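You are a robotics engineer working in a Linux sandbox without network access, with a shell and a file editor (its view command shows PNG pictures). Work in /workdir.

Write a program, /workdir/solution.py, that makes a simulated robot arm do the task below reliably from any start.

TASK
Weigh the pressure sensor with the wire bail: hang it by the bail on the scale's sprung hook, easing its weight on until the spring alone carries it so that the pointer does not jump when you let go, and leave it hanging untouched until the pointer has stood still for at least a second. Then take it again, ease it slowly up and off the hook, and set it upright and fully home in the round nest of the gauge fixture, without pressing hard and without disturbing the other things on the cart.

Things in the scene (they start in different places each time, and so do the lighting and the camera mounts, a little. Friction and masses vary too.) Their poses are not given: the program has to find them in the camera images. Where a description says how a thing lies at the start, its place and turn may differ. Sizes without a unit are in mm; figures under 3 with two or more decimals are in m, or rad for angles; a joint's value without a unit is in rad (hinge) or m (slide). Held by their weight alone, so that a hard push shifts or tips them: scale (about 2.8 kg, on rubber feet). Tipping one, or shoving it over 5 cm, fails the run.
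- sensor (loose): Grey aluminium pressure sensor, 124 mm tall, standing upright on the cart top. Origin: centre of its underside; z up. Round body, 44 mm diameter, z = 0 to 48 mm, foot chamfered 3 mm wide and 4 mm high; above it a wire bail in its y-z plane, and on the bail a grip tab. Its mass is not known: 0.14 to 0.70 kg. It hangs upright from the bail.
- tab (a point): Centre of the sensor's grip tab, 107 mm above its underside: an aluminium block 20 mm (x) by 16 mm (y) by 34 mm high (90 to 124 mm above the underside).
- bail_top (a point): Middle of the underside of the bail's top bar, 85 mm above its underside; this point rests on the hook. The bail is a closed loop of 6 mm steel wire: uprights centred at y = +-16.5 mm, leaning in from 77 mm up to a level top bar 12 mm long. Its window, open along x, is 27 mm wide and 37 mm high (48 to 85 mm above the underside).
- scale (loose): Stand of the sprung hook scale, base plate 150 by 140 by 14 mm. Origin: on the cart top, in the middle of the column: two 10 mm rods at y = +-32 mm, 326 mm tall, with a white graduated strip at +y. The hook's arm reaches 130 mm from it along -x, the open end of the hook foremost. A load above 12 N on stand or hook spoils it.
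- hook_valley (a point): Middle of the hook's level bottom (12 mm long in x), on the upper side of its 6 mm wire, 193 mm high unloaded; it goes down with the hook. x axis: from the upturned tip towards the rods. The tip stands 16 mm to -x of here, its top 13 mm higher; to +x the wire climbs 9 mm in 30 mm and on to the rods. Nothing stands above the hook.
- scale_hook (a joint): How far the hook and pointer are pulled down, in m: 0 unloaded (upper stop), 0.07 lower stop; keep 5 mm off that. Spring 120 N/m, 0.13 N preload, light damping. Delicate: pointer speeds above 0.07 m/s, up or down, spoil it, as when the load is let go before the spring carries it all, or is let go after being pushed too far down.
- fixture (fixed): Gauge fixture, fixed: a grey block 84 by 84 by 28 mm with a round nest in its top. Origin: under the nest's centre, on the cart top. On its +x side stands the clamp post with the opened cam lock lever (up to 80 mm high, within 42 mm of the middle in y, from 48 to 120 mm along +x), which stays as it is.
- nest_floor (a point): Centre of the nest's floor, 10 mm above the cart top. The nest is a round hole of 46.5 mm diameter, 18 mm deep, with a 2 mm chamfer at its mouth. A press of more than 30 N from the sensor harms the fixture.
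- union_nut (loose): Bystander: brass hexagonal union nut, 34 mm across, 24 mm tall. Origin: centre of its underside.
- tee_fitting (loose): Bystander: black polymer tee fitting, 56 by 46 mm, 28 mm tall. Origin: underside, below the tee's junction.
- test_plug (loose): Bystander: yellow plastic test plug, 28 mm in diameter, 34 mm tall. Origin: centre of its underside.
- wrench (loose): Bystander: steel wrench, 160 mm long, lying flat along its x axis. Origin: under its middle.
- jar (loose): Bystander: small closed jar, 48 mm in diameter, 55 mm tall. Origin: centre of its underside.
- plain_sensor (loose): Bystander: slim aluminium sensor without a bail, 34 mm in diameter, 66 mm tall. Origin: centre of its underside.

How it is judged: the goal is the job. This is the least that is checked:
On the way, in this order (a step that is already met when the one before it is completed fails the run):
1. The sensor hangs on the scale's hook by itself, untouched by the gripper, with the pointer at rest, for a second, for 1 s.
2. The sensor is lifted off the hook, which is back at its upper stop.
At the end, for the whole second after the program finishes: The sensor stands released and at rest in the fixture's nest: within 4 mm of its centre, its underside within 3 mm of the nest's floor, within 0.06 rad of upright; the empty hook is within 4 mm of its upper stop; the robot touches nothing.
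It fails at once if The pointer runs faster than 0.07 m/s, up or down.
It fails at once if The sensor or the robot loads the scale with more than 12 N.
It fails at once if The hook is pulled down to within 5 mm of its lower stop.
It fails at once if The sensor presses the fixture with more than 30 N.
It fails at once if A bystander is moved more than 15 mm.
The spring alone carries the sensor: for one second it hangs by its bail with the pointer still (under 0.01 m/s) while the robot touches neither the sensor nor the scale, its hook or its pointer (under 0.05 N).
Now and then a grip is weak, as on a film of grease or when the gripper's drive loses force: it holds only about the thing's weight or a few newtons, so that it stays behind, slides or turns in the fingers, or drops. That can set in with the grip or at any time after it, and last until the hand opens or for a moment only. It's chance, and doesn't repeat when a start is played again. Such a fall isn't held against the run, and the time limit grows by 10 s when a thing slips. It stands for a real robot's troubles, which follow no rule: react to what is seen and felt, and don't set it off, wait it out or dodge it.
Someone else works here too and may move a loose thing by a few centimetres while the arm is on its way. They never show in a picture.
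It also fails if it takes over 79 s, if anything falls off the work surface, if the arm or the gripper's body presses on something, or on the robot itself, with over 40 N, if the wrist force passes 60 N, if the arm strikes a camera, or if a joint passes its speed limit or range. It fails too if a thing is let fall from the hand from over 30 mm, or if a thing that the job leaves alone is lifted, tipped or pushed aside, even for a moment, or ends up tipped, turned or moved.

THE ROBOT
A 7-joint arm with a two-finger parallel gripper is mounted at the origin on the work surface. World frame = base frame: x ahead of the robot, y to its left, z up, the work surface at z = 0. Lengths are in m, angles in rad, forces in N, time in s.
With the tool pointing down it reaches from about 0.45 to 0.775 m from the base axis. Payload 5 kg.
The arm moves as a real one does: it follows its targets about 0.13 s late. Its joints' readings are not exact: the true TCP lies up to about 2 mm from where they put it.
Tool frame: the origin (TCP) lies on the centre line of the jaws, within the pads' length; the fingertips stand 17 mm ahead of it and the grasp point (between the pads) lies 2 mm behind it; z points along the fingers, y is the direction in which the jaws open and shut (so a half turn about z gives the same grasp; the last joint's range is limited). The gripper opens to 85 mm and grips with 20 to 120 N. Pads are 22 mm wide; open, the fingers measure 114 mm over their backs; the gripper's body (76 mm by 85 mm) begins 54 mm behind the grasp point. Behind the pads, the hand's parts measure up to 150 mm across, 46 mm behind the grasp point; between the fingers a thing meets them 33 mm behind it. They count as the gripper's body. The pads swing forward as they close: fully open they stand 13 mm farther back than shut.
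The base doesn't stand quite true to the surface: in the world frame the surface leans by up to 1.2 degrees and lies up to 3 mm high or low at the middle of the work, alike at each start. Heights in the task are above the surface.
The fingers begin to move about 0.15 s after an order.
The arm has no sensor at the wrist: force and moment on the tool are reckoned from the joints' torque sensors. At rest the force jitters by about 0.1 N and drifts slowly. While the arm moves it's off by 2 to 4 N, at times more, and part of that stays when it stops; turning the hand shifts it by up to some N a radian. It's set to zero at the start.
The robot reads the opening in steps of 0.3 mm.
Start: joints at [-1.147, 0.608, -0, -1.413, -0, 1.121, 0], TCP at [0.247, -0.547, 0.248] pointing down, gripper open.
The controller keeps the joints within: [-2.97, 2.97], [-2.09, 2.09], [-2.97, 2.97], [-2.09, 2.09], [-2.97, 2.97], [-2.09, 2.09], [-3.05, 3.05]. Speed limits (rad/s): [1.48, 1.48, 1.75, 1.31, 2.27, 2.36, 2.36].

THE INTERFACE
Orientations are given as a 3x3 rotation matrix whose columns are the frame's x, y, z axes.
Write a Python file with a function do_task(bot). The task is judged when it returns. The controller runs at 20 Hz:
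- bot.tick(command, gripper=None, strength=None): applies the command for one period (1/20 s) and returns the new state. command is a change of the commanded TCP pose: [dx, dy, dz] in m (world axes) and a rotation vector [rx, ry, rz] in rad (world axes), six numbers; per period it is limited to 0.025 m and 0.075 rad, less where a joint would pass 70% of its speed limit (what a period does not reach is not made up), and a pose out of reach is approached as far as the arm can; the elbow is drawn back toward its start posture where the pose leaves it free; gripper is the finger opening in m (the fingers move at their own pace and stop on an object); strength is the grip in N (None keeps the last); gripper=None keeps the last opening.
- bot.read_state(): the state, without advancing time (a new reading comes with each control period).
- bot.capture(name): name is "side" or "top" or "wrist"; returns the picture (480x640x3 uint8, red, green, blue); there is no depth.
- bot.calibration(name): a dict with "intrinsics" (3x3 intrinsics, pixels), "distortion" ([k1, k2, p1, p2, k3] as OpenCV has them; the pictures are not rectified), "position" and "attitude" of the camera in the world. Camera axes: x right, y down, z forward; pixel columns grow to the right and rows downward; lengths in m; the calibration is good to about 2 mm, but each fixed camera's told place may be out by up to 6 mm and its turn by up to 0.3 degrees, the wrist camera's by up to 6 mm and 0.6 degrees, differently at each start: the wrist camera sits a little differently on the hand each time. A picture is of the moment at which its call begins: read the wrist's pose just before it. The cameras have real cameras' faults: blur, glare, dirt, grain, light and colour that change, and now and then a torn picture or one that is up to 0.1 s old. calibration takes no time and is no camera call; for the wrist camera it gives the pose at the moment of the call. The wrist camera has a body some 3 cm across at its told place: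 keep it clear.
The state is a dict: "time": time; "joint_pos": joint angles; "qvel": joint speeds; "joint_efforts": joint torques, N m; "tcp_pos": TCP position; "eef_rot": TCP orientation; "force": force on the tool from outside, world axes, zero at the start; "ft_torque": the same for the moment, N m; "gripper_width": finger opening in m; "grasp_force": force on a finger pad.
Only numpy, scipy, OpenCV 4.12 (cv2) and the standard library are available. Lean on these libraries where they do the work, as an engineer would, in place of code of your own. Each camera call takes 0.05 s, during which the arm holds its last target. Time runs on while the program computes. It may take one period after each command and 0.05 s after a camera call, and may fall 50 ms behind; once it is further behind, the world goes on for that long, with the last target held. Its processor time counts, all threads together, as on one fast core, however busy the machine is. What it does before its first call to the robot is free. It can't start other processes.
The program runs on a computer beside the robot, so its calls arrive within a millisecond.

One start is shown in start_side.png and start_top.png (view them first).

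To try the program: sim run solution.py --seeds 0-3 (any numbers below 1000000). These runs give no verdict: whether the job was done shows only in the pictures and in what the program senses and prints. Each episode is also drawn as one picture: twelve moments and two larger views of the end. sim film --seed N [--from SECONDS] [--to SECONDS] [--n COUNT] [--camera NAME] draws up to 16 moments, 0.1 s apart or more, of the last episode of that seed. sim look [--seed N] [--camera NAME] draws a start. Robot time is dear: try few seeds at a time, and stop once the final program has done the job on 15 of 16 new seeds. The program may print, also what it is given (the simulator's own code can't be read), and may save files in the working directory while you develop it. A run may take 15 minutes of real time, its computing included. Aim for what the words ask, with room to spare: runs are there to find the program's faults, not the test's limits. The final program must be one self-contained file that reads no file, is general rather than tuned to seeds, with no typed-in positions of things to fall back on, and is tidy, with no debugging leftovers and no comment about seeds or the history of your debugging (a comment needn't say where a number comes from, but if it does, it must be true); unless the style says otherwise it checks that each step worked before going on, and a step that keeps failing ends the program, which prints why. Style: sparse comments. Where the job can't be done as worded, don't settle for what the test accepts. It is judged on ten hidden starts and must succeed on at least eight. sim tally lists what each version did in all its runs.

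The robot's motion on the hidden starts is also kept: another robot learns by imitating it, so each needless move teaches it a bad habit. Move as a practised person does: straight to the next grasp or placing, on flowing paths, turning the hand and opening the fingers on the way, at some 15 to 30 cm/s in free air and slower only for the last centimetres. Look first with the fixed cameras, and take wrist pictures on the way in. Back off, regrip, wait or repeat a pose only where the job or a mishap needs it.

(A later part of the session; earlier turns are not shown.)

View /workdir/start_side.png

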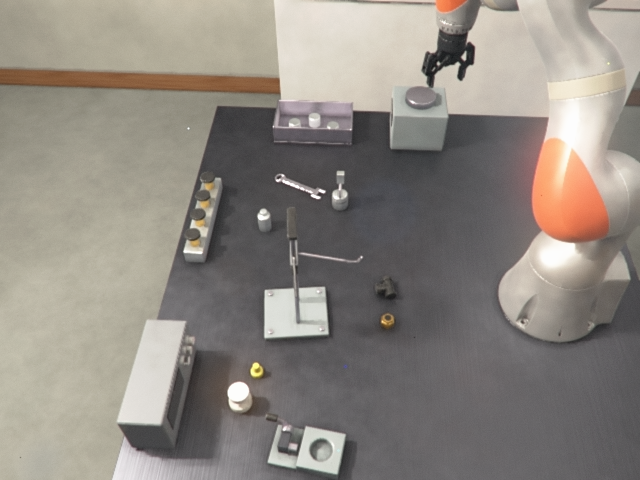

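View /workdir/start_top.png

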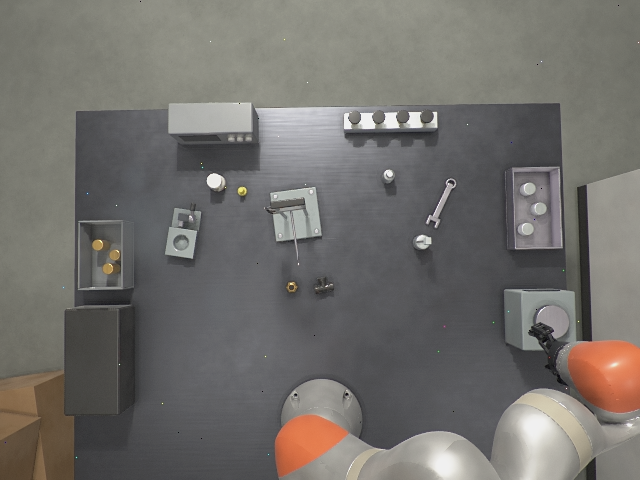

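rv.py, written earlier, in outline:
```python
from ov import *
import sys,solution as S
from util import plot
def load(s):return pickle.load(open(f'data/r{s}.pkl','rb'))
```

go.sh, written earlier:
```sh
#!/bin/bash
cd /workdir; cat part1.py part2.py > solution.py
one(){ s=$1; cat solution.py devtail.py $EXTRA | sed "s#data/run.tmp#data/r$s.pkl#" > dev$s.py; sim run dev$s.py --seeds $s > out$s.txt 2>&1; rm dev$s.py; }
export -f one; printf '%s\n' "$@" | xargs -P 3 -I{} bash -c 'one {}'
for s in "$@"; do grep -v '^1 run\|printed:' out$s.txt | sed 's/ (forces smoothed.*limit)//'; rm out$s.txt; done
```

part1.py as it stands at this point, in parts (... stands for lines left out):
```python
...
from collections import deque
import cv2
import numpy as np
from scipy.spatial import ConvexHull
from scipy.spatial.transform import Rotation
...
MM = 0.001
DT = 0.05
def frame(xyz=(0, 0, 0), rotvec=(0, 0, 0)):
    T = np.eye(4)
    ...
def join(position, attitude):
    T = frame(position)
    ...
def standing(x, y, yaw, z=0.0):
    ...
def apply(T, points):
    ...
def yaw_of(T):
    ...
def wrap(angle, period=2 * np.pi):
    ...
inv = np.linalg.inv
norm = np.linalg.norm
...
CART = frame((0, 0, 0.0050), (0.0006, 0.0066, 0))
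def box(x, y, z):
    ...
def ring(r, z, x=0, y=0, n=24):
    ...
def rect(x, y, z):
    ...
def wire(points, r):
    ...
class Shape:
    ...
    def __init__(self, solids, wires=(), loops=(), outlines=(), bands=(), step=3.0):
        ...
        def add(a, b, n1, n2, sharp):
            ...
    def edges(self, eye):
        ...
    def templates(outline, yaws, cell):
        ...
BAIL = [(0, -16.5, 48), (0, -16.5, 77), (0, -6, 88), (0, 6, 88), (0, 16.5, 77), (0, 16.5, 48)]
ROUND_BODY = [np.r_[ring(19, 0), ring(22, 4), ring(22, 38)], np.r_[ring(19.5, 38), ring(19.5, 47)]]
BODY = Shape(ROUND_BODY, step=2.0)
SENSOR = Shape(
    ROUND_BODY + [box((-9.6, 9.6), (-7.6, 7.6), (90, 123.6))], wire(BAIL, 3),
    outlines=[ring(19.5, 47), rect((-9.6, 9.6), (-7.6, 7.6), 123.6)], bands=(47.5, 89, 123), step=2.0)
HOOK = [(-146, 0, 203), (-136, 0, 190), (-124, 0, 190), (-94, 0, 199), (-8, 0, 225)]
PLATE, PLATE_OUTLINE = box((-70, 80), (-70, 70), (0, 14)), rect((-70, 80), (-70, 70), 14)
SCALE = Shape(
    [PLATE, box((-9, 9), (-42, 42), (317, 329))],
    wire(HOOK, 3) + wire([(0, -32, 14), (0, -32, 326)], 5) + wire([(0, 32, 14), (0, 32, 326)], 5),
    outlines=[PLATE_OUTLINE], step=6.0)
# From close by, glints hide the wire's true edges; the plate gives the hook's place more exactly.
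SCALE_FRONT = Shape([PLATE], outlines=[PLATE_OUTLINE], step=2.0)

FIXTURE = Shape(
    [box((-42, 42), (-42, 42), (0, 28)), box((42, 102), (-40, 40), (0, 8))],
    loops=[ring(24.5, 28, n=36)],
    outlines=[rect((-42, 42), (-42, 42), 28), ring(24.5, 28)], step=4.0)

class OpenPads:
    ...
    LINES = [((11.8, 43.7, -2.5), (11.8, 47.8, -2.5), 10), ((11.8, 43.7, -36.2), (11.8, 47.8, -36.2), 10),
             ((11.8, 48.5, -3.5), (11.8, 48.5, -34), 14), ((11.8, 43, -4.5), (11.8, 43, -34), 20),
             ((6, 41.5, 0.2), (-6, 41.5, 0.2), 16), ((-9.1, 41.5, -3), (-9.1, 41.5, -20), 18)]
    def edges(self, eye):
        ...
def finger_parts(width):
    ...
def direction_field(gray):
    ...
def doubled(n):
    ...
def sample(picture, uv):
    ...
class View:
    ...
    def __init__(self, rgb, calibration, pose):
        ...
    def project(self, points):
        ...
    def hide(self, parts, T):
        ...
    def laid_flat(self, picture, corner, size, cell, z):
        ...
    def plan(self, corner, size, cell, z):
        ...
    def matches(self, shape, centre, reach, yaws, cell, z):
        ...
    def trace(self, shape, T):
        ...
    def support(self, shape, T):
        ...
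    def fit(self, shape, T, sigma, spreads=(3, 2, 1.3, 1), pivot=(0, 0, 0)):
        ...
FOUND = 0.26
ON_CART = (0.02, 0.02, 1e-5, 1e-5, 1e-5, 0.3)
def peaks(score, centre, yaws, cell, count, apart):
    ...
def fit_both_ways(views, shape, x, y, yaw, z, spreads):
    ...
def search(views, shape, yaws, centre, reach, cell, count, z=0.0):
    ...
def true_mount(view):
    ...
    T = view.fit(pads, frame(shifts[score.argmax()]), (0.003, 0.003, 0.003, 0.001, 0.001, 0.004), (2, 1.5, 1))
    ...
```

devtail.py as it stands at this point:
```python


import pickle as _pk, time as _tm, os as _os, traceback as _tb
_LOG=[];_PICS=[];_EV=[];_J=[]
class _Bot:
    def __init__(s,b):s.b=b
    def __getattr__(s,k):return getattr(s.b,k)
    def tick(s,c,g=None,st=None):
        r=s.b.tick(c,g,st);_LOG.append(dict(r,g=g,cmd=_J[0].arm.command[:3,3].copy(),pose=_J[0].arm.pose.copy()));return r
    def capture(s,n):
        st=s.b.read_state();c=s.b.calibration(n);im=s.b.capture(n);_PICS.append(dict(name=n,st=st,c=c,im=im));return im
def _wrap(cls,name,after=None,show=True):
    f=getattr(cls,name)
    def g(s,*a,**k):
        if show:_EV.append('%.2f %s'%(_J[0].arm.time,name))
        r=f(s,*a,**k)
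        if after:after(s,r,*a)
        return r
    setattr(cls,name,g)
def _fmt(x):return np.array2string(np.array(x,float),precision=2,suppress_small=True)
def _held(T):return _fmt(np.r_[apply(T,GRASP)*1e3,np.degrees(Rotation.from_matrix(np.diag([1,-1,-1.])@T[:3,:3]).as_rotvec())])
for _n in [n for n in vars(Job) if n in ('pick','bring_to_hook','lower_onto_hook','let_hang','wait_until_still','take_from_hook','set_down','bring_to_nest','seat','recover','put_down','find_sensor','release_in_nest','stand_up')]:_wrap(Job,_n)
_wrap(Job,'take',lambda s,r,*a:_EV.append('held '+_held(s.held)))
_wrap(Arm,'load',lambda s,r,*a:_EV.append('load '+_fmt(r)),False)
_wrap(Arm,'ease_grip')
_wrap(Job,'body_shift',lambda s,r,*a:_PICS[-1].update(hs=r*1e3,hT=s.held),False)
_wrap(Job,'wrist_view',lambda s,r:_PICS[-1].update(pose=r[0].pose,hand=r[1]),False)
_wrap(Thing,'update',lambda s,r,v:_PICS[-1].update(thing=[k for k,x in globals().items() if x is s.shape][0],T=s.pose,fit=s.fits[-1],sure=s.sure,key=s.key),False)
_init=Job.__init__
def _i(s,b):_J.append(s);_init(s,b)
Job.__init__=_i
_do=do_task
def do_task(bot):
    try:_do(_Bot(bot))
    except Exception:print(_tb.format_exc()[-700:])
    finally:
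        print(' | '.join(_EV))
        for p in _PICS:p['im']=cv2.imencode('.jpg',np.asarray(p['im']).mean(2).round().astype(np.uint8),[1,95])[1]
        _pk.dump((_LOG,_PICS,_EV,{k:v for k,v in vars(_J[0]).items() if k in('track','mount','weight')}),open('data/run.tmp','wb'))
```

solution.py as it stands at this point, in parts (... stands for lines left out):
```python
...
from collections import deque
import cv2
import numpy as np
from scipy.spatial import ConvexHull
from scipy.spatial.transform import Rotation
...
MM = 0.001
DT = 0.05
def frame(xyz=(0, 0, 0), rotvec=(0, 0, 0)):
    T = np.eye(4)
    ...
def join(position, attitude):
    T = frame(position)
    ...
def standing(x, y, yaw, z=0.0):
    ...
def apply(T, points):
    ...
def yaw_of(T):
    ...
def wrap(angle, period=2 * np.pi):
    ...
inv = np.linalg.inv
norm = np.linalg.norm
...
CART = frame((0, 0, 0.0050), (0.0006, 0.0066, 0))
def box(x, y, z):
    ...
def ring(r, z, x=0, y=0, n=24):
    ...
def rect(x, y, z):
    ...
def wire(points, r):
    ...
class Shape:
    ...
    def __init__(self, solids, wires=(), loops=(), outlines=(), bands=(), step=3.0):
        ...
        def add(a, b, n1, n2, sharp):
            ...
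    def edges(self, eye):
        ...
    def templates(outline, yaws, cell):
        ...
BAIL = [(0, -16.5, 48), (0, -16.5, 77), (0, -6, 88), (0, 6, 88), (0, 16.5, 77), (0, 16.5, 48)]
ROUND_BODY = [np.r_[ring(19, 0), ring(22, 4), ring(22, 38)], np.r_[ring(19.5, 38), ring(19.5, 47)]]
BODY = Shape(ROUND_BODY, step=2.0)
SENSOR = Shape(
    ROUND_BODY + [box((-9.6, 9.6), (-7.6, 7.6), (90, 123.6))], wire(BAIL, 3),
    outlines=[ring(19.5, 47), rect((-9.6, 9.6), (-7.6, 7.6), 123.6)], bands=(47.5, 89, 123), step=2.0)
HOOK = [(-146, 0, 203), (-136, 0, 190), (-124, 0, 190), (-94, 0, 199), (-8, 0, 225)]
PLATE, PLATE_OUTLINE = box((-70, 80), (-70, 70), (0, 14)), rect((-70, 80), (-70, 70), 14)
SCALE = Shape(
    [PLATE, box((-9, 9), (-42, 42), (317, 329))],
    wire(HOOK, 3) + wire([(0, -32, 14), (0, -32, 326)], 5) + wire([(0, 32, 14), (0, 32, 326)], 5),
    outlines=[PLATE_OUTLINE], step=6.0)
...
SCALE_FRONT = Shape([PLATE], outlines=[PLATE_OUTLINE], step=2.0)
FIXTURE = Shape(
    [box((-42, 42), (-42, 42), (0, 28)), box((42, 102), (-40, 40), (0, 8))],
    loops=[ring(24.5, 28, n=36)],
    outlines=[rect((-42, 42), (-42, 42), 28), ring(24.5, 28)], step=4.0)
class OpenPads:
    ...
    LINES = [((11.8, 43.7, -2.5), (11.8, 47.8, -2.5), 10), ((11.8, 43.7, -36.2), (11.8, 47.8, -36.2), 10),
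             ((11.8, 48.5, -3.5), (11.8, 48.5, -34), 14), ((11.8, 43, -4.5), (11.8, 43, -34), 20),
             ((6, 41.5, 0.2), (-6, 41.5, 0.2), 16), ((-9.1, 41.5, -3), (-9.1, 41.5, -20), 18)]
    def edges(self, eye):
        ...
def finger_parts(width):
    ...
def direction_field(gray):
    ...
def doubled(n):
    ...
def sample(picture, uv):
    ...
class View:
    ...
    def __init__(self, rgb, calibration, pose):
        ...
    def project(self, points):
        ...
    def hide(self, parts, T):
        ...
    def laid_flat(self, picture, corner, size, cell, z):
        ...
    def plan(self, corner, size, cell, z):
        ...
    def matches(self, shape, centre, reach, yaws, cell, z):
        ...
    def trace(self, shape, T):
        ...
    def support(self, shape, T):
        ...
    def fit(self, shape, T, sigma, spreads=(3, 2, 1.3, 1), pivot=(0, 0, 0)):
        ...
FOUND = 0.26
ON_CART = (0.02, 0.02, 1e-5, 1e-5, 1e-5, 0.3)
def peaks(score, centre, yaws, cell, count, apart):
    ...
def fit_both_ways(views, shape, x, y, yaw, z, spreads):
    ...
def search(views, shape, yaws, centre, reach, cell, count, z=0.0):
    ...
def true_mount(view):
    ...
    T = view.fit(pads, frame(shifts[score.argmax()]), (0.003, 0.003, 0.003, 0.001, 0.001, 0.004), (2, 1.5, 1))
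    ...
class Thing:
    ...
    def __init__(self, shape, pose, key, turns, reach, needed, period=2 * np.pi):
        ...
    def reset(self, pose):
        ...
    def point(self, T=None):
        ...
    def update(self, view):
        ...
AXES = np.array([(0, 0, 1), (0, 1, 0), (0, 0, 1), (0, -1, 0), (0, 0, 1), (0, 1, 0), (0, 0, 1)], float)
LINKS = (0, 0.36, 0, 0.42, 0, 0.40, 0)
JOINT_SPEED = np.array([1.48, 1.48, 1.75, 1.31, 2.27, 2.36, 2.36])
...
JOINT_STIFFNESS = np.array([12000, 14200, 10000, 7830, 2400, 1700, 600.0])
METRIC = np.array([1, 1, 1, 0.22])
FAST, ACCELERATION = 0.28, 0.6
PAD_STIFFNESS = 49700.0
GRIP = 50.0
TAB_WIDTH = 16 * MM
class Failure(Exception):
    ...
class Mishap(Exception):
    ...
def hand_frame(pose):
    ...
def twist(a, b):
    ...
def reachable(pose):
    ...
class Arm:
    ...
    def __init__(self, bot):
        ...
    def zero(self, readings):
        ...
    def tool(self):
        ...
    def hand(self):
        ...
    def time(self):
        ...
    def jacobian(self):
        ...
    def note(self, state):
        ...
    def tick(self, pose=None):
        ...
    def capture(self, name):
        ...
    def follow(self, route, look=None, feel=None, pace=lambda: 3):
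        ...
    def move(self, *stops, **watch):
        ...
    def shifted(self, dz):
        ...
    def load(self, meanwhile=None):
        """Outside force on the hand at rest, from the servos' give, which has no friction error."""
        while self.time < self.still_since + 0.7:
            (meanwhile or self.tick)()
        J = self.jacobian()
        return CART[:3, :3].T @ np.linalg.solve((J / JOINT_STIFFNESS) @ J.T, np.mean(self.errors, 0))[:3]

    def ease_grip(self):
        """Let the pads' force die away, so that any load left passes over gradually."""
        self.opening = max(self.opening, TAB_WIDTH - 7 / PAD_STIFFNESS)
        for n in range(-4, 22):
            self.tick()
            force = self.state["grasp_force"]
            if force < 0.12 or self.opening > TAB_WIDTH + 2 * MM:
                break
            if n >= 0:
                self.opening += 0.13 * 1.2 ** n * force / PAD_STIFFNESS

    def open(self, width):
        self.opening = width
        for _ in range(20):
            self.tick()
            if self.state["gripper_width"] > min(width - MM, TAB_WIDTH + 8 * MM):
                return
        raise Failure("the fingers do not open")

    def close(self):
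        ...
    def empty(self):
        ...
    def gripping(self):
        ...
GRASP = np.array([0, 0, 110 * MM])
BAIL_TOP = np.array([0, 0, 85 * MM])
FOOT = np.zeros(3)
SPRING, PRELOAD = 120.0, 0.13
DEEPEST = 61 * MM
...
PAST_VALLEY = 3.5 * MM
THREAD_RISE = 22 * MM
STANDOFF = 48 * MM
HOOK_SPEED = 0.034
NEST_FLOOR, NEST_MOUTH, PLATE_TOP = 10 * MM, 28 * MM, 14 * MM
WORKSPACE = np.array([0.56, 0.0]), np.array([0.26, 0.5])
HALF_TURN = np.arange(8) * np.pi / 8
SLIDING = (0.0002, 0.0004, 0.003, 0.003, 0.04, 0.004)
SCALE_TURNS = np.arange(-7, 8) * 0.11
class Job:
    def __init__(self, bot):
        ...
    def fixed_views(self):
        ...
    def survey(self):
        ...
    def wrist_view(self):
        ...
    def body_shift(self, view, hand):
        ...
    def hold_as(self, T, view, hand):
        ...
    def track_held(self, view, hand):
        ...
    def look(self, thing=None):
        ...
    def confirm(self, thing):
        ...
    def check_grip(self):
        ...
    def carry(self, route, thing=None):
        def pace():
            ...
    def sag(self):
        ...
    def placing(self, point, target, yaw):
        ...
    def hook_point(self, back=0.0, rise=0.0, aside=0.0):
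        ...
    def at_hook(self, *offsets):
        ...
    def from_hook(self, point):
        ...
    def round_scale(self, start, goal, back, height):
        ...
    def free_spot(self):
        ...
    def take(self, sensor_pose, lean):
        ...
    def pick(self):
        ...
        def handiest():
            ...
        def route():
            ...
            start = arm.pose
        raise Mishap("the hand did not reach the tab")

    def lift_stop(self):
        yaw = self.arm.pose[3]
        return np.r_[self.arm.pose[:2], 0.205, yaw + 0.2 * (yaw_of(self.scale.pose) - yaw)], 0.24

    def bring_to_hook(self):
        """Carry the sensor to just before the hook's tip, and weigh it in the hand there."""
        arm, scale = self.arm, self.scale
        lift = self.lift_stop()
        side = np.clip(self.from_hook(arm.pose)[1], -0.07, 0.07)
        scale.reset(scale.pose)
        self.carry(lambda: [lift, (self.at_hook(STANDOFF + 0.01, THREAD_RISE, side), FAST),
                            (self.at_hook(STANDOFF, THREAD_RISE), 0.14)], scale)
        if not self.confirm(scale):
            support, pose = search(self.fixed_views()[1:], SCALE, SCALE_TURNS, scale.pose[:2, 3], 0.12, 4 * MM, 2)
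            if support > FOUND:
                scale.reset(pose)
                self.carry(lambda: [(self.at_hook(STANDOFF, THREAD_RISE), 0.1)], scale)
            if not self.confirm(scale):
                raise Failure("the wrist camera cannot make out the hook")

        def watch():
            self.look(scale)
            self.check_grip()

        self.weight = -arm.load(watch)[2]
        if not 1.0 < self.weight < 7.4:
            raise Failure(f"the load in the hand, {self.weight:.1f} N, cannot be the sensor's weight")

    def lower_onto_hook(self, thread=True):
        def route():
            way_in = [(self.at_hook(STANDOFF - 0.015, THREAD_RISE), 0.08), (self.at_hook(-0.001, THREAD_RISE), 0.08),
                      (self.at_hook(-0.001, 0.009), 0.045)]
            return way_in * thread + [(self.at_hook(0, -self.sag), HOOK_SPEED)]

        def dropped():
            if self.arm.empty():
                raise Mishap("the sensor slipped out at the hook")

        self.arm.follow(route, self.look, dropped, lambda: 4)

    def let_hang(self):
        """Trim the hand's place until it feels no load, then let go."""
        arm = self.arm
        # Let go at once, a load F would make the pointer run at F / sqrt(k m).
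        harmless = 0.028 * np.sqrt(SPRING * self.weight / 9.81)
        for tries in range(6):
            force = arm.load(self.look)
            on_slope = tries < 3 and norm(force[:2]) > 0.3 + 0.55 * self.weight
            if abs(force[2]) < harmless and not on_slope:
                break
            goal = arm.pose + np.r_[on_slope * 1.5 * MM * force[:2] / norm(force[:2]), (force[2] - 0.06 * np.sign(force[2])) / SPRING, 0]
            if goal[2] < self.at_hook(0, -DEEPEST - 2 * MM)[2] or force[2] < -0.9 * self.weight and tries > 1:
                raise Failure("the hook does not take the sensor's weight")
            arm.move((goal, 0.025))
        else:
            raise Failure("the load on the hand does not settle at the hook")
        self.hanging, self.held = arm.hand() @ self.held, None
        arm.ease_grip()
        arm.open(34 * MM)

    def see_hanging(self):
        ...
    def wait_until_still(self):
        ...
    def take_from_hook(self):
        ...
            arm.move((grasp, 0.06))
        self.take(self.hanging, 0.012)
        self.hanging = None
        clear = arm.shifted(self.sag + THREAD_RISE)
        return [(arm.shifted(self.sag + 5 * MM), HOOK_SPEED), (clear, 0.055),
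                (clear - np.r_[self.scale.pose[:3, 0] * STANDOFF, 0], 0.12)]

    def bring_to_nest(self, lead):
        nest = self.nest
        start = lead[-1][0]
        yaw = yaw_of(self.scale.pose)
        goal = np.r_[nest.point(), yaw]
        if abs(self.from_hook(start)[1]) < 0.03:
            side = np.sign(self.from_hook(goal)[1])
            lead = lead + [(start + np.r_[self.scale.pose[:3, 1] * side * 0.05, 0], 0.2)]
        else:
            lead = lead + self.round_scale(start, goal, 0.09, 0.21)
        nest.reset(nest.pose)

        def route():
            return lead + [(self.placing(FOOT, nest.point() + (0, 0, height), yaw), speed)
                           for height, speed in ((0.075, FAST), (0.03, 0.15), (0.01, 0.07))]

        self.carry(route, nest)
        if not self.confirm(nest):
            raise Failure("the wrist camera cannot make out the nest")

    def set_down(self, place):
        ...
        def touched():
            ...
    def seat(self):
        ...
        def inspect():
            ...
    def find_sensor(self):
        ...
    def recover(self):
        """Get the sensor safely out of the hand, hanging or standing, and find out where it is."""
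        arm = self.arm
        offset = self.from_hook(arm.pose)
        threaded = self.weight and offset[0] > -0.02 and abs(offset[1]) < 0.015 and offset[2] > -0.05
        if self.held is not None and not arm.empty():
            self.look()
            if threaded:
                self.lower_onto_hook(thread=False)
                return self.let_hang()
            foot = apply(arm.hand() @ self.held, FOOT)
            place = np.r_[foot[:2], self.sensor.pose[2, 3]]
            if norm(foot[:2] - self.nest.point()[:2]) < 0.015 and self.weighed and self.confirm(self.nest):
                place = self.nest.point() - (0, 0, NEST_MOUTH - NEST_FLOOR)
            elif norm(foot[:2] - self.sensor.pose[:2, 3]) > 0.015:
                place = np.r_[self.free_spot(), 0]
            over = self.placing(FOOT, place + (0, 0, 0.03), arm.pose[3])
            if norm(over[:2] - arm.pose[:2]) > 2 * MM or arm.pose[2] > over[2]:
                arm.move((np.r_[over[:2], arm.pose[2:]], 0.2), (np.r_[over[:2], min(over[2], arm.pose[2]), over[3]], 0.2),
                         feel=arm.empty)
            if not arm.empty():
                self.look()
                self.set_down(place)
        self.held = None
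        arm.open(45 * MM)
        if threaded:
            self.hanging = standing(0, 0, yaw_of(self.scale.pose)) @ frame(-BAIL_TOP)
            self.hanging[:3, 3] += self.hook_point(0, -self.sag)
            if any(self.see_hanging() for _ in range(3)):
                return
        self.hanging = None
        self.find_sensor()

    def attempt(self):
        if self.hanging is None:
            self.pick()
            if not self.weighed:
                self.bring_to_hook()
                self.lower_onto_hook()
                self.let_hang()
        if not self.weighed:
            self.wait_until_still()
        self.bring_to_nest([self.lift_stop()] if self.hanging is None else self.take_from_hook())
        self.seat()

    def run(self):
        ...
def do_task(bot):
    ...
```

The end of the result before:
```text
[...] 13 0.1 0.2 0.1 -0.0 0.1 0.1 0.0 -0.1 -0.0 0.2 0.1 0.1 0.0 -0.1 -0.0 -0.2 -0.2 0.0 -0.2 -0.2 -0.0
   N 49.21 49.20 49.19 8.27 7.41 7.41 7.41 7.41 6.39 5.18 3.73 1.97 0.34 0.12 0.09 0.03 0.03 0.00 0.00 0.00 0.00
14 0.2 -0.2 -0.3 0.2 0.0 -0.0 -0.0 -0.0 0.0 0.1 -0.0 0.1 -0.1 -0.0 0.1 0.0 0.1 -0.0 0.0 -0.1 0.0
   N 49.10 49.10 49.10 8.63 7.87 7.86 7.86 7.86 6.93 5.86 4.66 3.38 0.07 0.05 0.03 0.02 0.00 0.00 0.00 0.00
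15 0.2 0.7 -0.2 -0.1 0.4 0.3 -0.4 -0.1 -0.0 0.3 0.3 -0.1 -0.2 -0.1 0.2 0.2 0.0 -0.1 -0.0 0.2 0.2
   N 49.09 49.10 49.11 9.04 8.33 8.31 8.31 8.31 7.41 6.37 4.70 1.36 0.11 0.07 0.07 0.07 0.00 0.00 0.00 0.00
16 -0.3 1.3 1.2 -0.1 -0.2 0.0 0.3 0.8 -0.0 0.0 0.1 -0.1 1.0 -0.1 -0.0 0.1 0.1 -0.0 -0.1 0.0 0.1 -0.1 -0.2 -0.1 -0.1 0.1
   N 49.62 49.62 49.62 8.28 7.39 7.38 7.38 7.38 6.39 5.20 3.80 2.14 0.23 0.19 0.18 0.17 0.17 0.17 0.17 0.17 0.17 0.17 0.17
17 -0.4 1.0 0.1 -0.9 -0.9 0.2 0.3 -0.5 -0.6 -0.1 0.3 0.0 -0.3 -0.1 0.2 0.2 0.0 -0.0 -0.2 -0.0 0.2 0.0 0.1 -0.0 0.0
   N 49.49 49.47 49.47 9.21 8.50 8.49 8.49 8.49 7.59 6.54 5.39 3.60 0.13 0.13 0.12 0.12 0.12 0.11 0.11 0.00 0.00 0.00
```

```bash
cd /workdir; python3 rv.py 8 15.8 21 15.9 16.63 16.83 16.93 17.5 20.15| cut -c1-110; python3 - <<'E'
from rv import *
for s in (8,13,14,15,16,17):
    L,P,E,X=load(s);print(s,' '.join('%.1f'%p['hs'] for p in P if 'hs' in p))
L,P,E,X=load(8);print([(round(l['time'],2),round(l['grasp_force'],1)) for l in L if 16.4<l['time']<17.2])
E
```

View /workdir/z.png

```text
15.88 [541.2  42.4 173.1]
16.62 [541.2  42.4 173.1] held 0.06 [-1.   0.4  0.1 -0.  -0.7  0.1]
16.82 [541.1  42.4 174.4] held 0.08 [-1.   0.4  0.1 -0.  -0.7  0.1] FIXTURE [ 381.3 -277.1   28. ] -0.177 s0.0
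16.93 [541.1  42.4 177.4] held 0.05 [-1.   0.4  0.1 -0.  -0.7  0.1]
17.18 [541.4  42.4 178.5] held -0.32 [-1.   0.4  0.1 -0.  -0.7  0.1]
17.27 [541.7  42.3 175.4] held -0.69 [-1.   0.4  0.1 -0.  -0.7  0.1]
17.32 [541.8  42.3 174.4] held -0.86 [-1.   0.4  0.1 -0.  -0.7  0.1]
17.38 [541.8  42.3 173.6] held -0.92 [-1.   0.4  0.1 -0.  -0.7  0.1]
17.43 [541.9  42.3 173.3] held -1.05 [-1.   0.4  0.1 -0.  -0.7  0.1]
17.48 [541.9  42.3 173.1] held -1.13 [-1.   0.4  0.1 -0.  -0.7  0.1]
17.52 [541.9  42.3 173. ] held -1.18 [-1.   0.4  0.1 -0.  -0.7  0.1]
17.57 [541.9  42.3 173. ] held -1.17 [-1.   0.4  0.1 -0.  -0.7  0.1]
17.62 [541.9  42.3 173. ] held -1.22 [-1.   0.4  0.1 -0.  -0.7  0.1]
17.68 [541.9  42.3 173. ] held -1.23 [-1.   0.4  0.1 -0.  -0.7  0.1]
17.73 [541.9  42.3 173. ] held -1.22 [-1.   0.4  0.1 -0.  -0.7  0.1]
17.77 [541.9  42.3 173. ] held -1.19 [-1.   0.4  0.1 -0.  -0.7  0.1]
17.82 [542.   42.3 173. ] held -1.18 [-1.   0.4  0.1 -0.  -0.7  0.1]
17.88 [542.   42.3 173. ] held -1.17 [-1.   0.4  0.1 -0.  -0.7  0.1]
20.12 [542.   42.2 173. ] held 0.08 [-1.6  0.5  0.1  0.1 -0.6 -0. ]
20.32 [542.   42.2 174.3] held 0.09 [-1.6  0.5  0.1  0.1 -0.6 -0. ] FIXTURE [ 381.3 -277.1   28. ] -0.177 s0.0
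20.52 [542.   42.2 180.4] held 0.04 [-1.6  0.5  0.1  0.1 -0.6 -0. ] FIXTURE [ 381.3 -277.1   28. ] -0.177 s0.0
20.73 [542.   42.2 187.1] held 0.09 [-1.6  0.5  0.1  0.1 -0.6 -0. ] FIXTURE [ 381.3 -277.1   28. ] -0.177 s0.0
20.93 [542.   42.2 193.9] held 0.09 [-1.6  0.5  0.1  0.1 -0.6 -0. ] FIXTURE [ 381.3 -277.1   28. ] -0.177 s0.0
8 0.0 -0.0 0.1 0.1 -0.0 0.3 0.6 0.5 0.5 0.4 0.3 -0.0 0.0 0.1 0.1 0.0 -0.0 -0.0 -0.0 -0.0 -0.0 0.0 -0.0 -0.0 -0.0 -0.0 -0.0 -0.0 -0.1 -0.0 0.1 -0.0 0.1 0.0 0.0 0.0 0.0 0.1 0.1 0.1 0.0 0.1 0.1 0.1 0.0 0.0 0.0 0.0 0.0 0.0 0.1 0.1 0.0 -0.3 -0.7 -0.9 -0.9 -1.1 -1.1 -1.2 -1.2 -1.2 -1.2 -1.2 -1.2 -1.2 -1.2 0.1 0.1 0.0 0.1 0.1 0.1 0.1 0.1 0.2 0.1 0.1 0.0 0.2 -0.0 -0.0 0.1 -0.1 -0.1 0.0 0.1
13 -0.5 -0.2 0.6 0.4 0.6 0.7 0.7 0.7 0.7 0.7 0.7 0.6 0.6 0.6 0.5 0.6 0.5 0.5 0.4 0.5 0.5 0.5 0.5 0.5 0.5 0.4 0.7 0.6 0.5 0.6 0.5 0.5 0.5 0.5 0.5 0.4 0.5 0.5 0.4 0.5 0.5 0.4 0.5 0.5 0.5 0.3 0.3 0.3 0.4 0.4 0.3 0.4 0.4 0.5 0.4 0.5 0.4 0.5 0.5 0.5 0.7 0.6
14 -0.2 -0.2 -0.1 0.0 0.0 0.0 0.0 0.1 0.1 0.2 0.1 0.2 0.2 0.2 0.1 0.1 0.1 0.1 0.0 0.1 0.1 0.1 0.1 0.1 0.0 0.1 0.1 0.1 0.3 0.3 0.3 0.1 0.2 0.2 0.2 0.2 0.1 0.2 0.1 0.2 0.2 0.2 0.2 0.1 0.1 0.2 0.1 0.2 0.1 0.1 0.1 -0.1 0.0 0.1 0.0 0.1 -0.2 -0.2 -0.1 -0.1
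15 0.1 0.1 -0.0 0.0 0.0 0.0 -0.0 0.1 0.1 0.3 0.3 0.5 0.5 0.5 0.3 0.3 0.4 0.4 0.3 0.4 0.4 0.4 0.4 0.3 0.4 0.4 0.4 0.3 0.2 0.3 0.3 0.3 0.3 0.3 0.3 0.3 0.2 0.3 0.2 0.2 0.2 0.2 0.2 0.2 0.2 0.3 0.1 0.2 0.2 0.2 0.2 0.2 0.2 0.1 0.2 0.3 0.3 0.3 0.4 0.0 -0.0 0.0 0.0
16 0.2 -0.1 0.2 0.3 0.2 0.2 0.2 0.3 0.1 0.3 0.2 -0.0 0.0 0.0 -0.0 0.2 0.0 0.1 0.1 0.1 0.1 -0.0 0.1 0.3 0.3 0.3 0.2 0.2 0.2 0.2 0.2 0.1 0.2 0.1 0.1 0.2 0.1 0.2 0.2 0.1 0.2 0.1 0.1 0.1 0.1 0.2 0.1 0.2 0.1 0.2 0.2 0.1 0.2 0.2 0.1 0.3 0.2 0.2 0.2 0.0 0.4 0.2 0.4 0.4 0.3 0.2 0.2
17 0.1 0.1 0.1 0.0 0.1 0.1 0.1 0.1 0.1 0.1 0.1 0.1 0.1 0.1 0.1 0.1 0.1 0.1 0.2 0.1 0.0 0.1 0.1 0.1 0.1 0.1 0.0 0.1 0.1 0.1 0.1 0.1 0.0 0.0 0.1 0.1 0.1 0.0 0.1 0.1 0.0 -0.0 -0.1 -0.0 -0.1 0.0 -0.0 -0.0 0.0 -0.1 0.0 0.1 -0.0 0.0 0.1 0.1 0.1 0.3 0.2 0.2 0.2 0.2
[(16.43, 0.0), (16.48, 0.0), (16.52, 0.0), (16.57, 28.0), (16.62, 49.2), (16.73, 49.2), (16.77, 49.2), (16.82, 21.4), (16.93, 15.6), (17.02, 15.4), (17.07, 15.4), (17.12, 15.4), (17.18, 15.4)]
```

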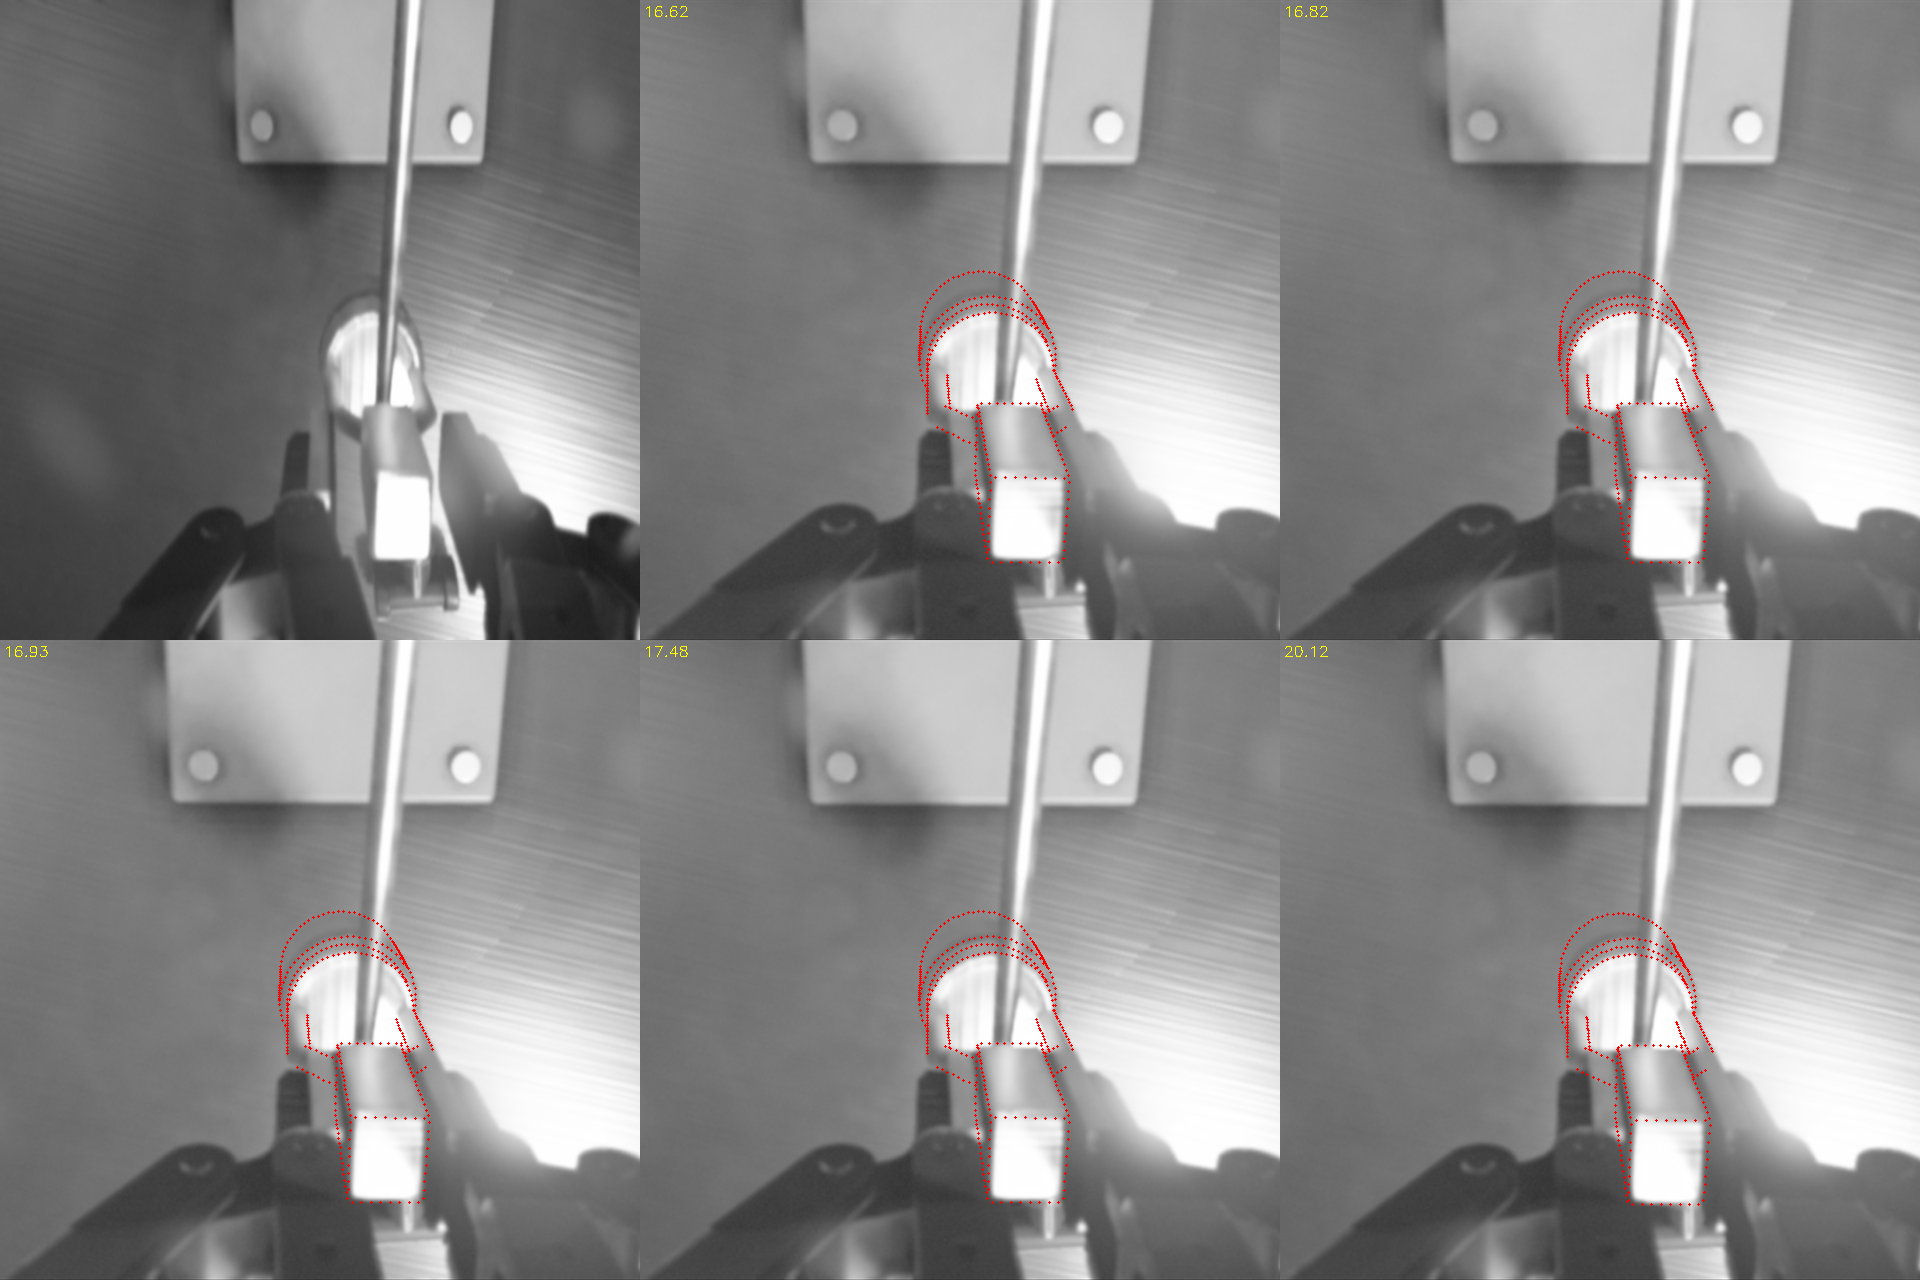

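```bash
cd /workdir; python3 - <<'E'
s=open('part1.py').read()
s=s.replace("SCALE_FRONT = Shape([PLATE], outlines=[PLATE_OUTLINE], step=2.0)","SCALE_FRONT = Shape([PLATE], outlines=[PLATE_OUTLINE, rect((-148, -100), (-2.5, 2.5), 194)], step=2.0)")
open('part1.py','w').write(s)
s=open('part2.py').read()
a=s.index("    def ease_grip");b=s.index("    def open(self")
s=s[:a]+'''    def ease_grip(self):
        """Let the pads' force die away, so that any load left passes over gradually."""
        self.opening = max(self.opening, TAB_WIDTH - 4 / PAD_STIFFNESS)
        for _ in range(5):
            self.tick()
        force = min(self.state["grasp_force"], 8)
        slack = self.opening + force / PAD_STIFFNESS
        for share in (0.5, 0.28, 0.17, 0.11, 0.07, 0.04, 0.02, 0, -0.03, -0.1, -0.3, -1, -3):
            self.opening = slack - share * force / PAD_STIFFNESS
            self.tick()
            if self.state["grasp_force"] < 0.1:
                break

'''+s[b:]
a=s.index("    def lower_onto_hook");b=s.index("    def let_hang")
s=s[:a]+'''    def lower_onto_hook(self):
        arm = self.arm
        start = arm.pose
        x, _, rise = self.from_hook(apply(hand_frame(start) @ self.held, BAIL_TOP))

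        def route():
            hung = self.at_hook(0, -self.sag)
            if rise < 4 * MM:
                return [(np.r_[start[:2], hung[2], start[3]], HOOK_SPEED)]
            stops = [(self.at_hook(STANDOFF - 0.015, THREAD_RISE), 0.08)] if x < -0.03 else []
            return stops + [(self.at_hook(-0.001, min(rise, THREAD_RISE)), 0.08),
                            (self.at_hook(-0.001, min(rise, 0.009)), 0.045), (hung, HOOK_SPEED)]

        def dropped():
            if arm.empty():
                raise Mishap("the sensor slipped out at the hook")

        arm.follow(route, self.look, dropped, lambda: 4)

'''+s[b:]
s=s.replace("self.lower_onto_hook(thread=False)","self.lower_onto_hook()")
open('part2.py','w').write(s)
E
cat > fault.py <<'E'

_F=dict(zip(range(20,40),[('bring_to_hook',0,.6,99),('bring_to_hook',1.3,-200,.5),('bring_to_nest',0,.8,99),('bring_to_nest',2.6,-200,.5),('bring_to_hook',1.0,.3,.05),('bring_to_hook',.35,.5,99),('bring_to_hook',1.9,-200,.5),('bring_to_nest',3.1,-200,.5)]))
_f=_F[int(''.join(c for c in _os.path.basename('data/run.tmp') if c.isdigit()))];_st={'over':False}
_t0=_Bot.tick
def _lie(r):
    if _st.get('on') and r['gripper_width']<.0165 and r['grasp_force']>.05:r=dict(r,grasp_force=49.)
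    return r
def _tick(s,c,g=None,st=None):
    t=[float(e.split()[0]) for e in _EV if e.endswith(_f[0])];now=s.b.read_state()['time']
    _st['on']=bool(t) and not _st['over'] and now>=t[0]+_f[1]
    if _st['on']:
        _st.setdefault('t',now)
        if g>.0165 or now>_st['t']+_f[3]+.3:_st['over']=True
        elif now<=_st['t']+_f[3]:g=max(g,.016-_f[2]/49700)
    return _lie(_t0(s,c,g,st))
_Bot.tick=_tick
_Bot.read_state=lambda s:_lie(s.b.read_state())
E
EXTRA=fault.py ./go.sh 20 21 22 23 24 25
```

```text
seed 20: ran (27.53 s, 1.18 s of it while the program computed)
  peaks: {'wrist_N': 10.79, 'joint_speed': 0.43}; upsets: ['sensor was moved 26 mm at 3.5 s']
    6.1 s: the sensor slipped
    weighed: the spring carries 2.36 N
    set down 0.4 mm from the expected floor; seen seated in 4 of 4 pictures
    done: the sensor is weighed and stands in the nest
    0.79 pick | 4.84 take | held [ 0.18 -0.03  0.11  0.08 -0.    0.01] | 5.64 bring_to_hook | 6.09 recover | 6.59 set_down | 9.74 find_sensor | 9.79 pick | 10.10 take | held [-0.43 -0.01  0.1   0.1  -0.01  0.  ] | 10.90 bring_to_hook | load [-0.29 -0.   -2.36] | 13.45 lower_onto_hook | 15.20 let_hang | load [-0.02 -0.47  0.1 ] | 15.80 ease_grip | 16.95 wait_until_still | 19.05 take_from_hook | 19.05 take | held [-0.09 -0.15  0.1   0.15 -0.06 -0.03] | 19.75 bring_to_nest | 22.80 seat | 22.80 set_down
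seed 20 drawn, picture: /workdir/pics/film_37_20.png
seed 21: ran (29.86 s, 1.41 s of it while the program computed)
  peaks: {'wrist_N': 5.22, 'joint_speed': 0.53}
    7.7 s: the sensor slipped
    weighed: the spring carries 2.37 N
    set down 0.3 mm from the expected floor; seen seated in 4 of 4 pictures
    done: the sensor is weighed and stands in the nest
    0.77 pick | 5.32 take | held [-0.07  0.43  0.11  0.08 -0.02 -0.09] | 6.12 bring_to_hook | 7.72 recover | 8.47 find_sensor | 8.52 pick | 9.86 take | held [-0.02  0.49  0.09  0.01 -0.06  0.02] | 10.66 bring_to_hook | load [-0.29  0.28 -2.37] | 13.22 lower_onto_hook | 14.97 let_hang | load [-0.12  0.29  0.05] | 15.57 ease_grip | 16.72 wait_until_still | 20.62 take_from_hook | 20.62 take | held [ 0.66  0.25  0.09  0.11  0.1  -0.12] | 21.32 bring_to_nest | 24.97 seat | 24.97 set_down
seed 21 drawn, picture: /workdir/pics/film_38_21.png
seed 22: ran (27.77 s, 1.27 s of it while the program computed)
  peaks: {'wrist_N': 7.05, 'joint_speed': 0.51}
    weighed: the spring carries 1.90 N
    16.8 s: the sensor slipped
    set down 8.3 mm from the expected floor; seen seated in 4 of 4 pictures
    done: the sensor is weighed and stands in the nest
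    0.78 pick | 5.53 take | held [-0.13  0.35  0.11  0.05 -0.   -0.08] | 6.33 bring_to_hook | load [-0.28 -0.05 -1.9 ] | 9.82 lower_onto_hook | 11.38 let_hang | load [-0.31 -0.03  0.1 ] | 12.03 ease_grip | 12.93 wait_until_still | 15.03 take_from_hook | 15.03 take | held [ 0.19  0.01  0.11  0.15  0.07 -0.12] | 15.72 bring_to_nest | 16.77 recover | 16.82 lower_onto_hook | 17.77 let_hang | load [-0.34 -0.02  1.19] | load [-0.24  0.03 -0.06] | 19.48 ease_grip | 20.23 take_from_hook | 20.48 take | held [-0.02 -0.08 -0.    0.13  0.07 -0.06] | 21.18 bring_to_nest | 23.82 seat | 23.82 set_down
seed 22 drawn, picture: /workdir/pics/film_39_22.png
seed 23: ran (26.93 s, 1.33 s of it while the program computed)
  peaks: {'wrist_N': 7.74, 'joint_speed': 0.49}; upsets: ['sensor was moved 27 mm at 2.1 s']
    weighed: the spring carries 4.16 N
    17.4 s: the sensor slipped
    set down -0.0 mm from the expected floor; seen seated in 4 of 4 pictures
    done: the sensor is weighed and stands in the nest
    0.82 pick | 3.87 take | held [-0.1   0.41  0.11 -0.15 -0.04  0.15] | 4.67 bring_to_hook | load [-0.43 -0.16 -4.16] | 7.87 lower_onto_hook | 9.97 let_hang | load [ 0.38 -0.24  0.11] | 10.62 ease_grip | 11.77 wait_until_still | 13.87 take_from_hook | 13.87 take | held [ 0.88  0.14  0.03 -0.04  0.21  0.05] | 14.57 bring_to_nest | 17.42 recover | 18.22 find_sensor | 18.27 pick | 19.83 take | held [ 0.2   0.4   0.13 -0.1  -0.03 -0.09] | 20.63 bring_to_nest | 22.08 seat | 22.08 set_down
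seed 23 drawn, picture: /workdir/pics/film_40_23.png
seed 24: ran (24.93 s, 1.38 s of it while the program computed)
  peaks: {'wrist_N': 8.37, 'joint_speed': 0.53}; upsets: ['sensor was moved 35 mm at 2.2 s']
    3.4 s: the sensor is not where it was seen
    weighed: the spring carries 2.72 N
    set down 8.1 mm from the expected floor; seen seated in 4 of 4 pictures
    done: the sensor is weighed and stands in the nest
    0.82 pick | 3.42 recover | 3.47 find_sensor | 3.52 pick | 5.33 take | held [ 0.18  0.21  0.11  0.1   0.05 -0.11] | 6.12 bring_to_hook | load [ 0.09  0.02 -2.72] | 10.07 lower_onto_hook | 11.88 let_hang | load [0.52 0.2  1.13] | load [0.5  0.17 0.  ] | 13.57 ease_grip | 14.72 wait_until_still | 16.82 take_from_hook | 16.82 take | held [ 1.55 -0.3   0.12  0.34  0.53 -0.26] | 17.52 bring_to_nest | 21.07 seat | 21.07 set_down
seed 24 drawn, picture: /workdir/pics/film_41_24.png
seed 25: ran (33.3 s, 2.7 s of it while the program computed)
  peaks: {'wrist_N': 6.48, 'joint_speed': 0.54}
    5.0 s: the sensor slipped
    17.4 s: the sensor is not where it was seen
    24.3 s: the sensor is not where it was seen
    28.7 s: the sensor is not where it was seen
    stopped: too many mishaps
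    0.75 pick | 3.50 take | held [ 0.17 -0.12  0.11  0.08  0.08 -0.05] | 4.30 bring_to_hook | 5.05 recover | 5.80 set_down | 11.00 find_sensor | load [-0.58  0.36 -0.1 ] | load [-0.53  0.39 -0.  ] | 13.77 pick | 17.43 recover | 17.48 find_sensor | load [-0.26  0.19 -0.03] | load [-0.44  0.08 -0.01] | 20.90 pick | 24.27 recover | 24.32 find_sensor | load [-0.71  0.37 -0.05] | load [-0.71  0.37 -0.07] | 26.90 pick | 28.68 recover | 28.73 find_sensor | load [-0.64  0.41 -0.1 ] | load [-0.65  0.43 -0.03]
seed 25 drawn, picture: /workdir/pics/film_42_25.png
```

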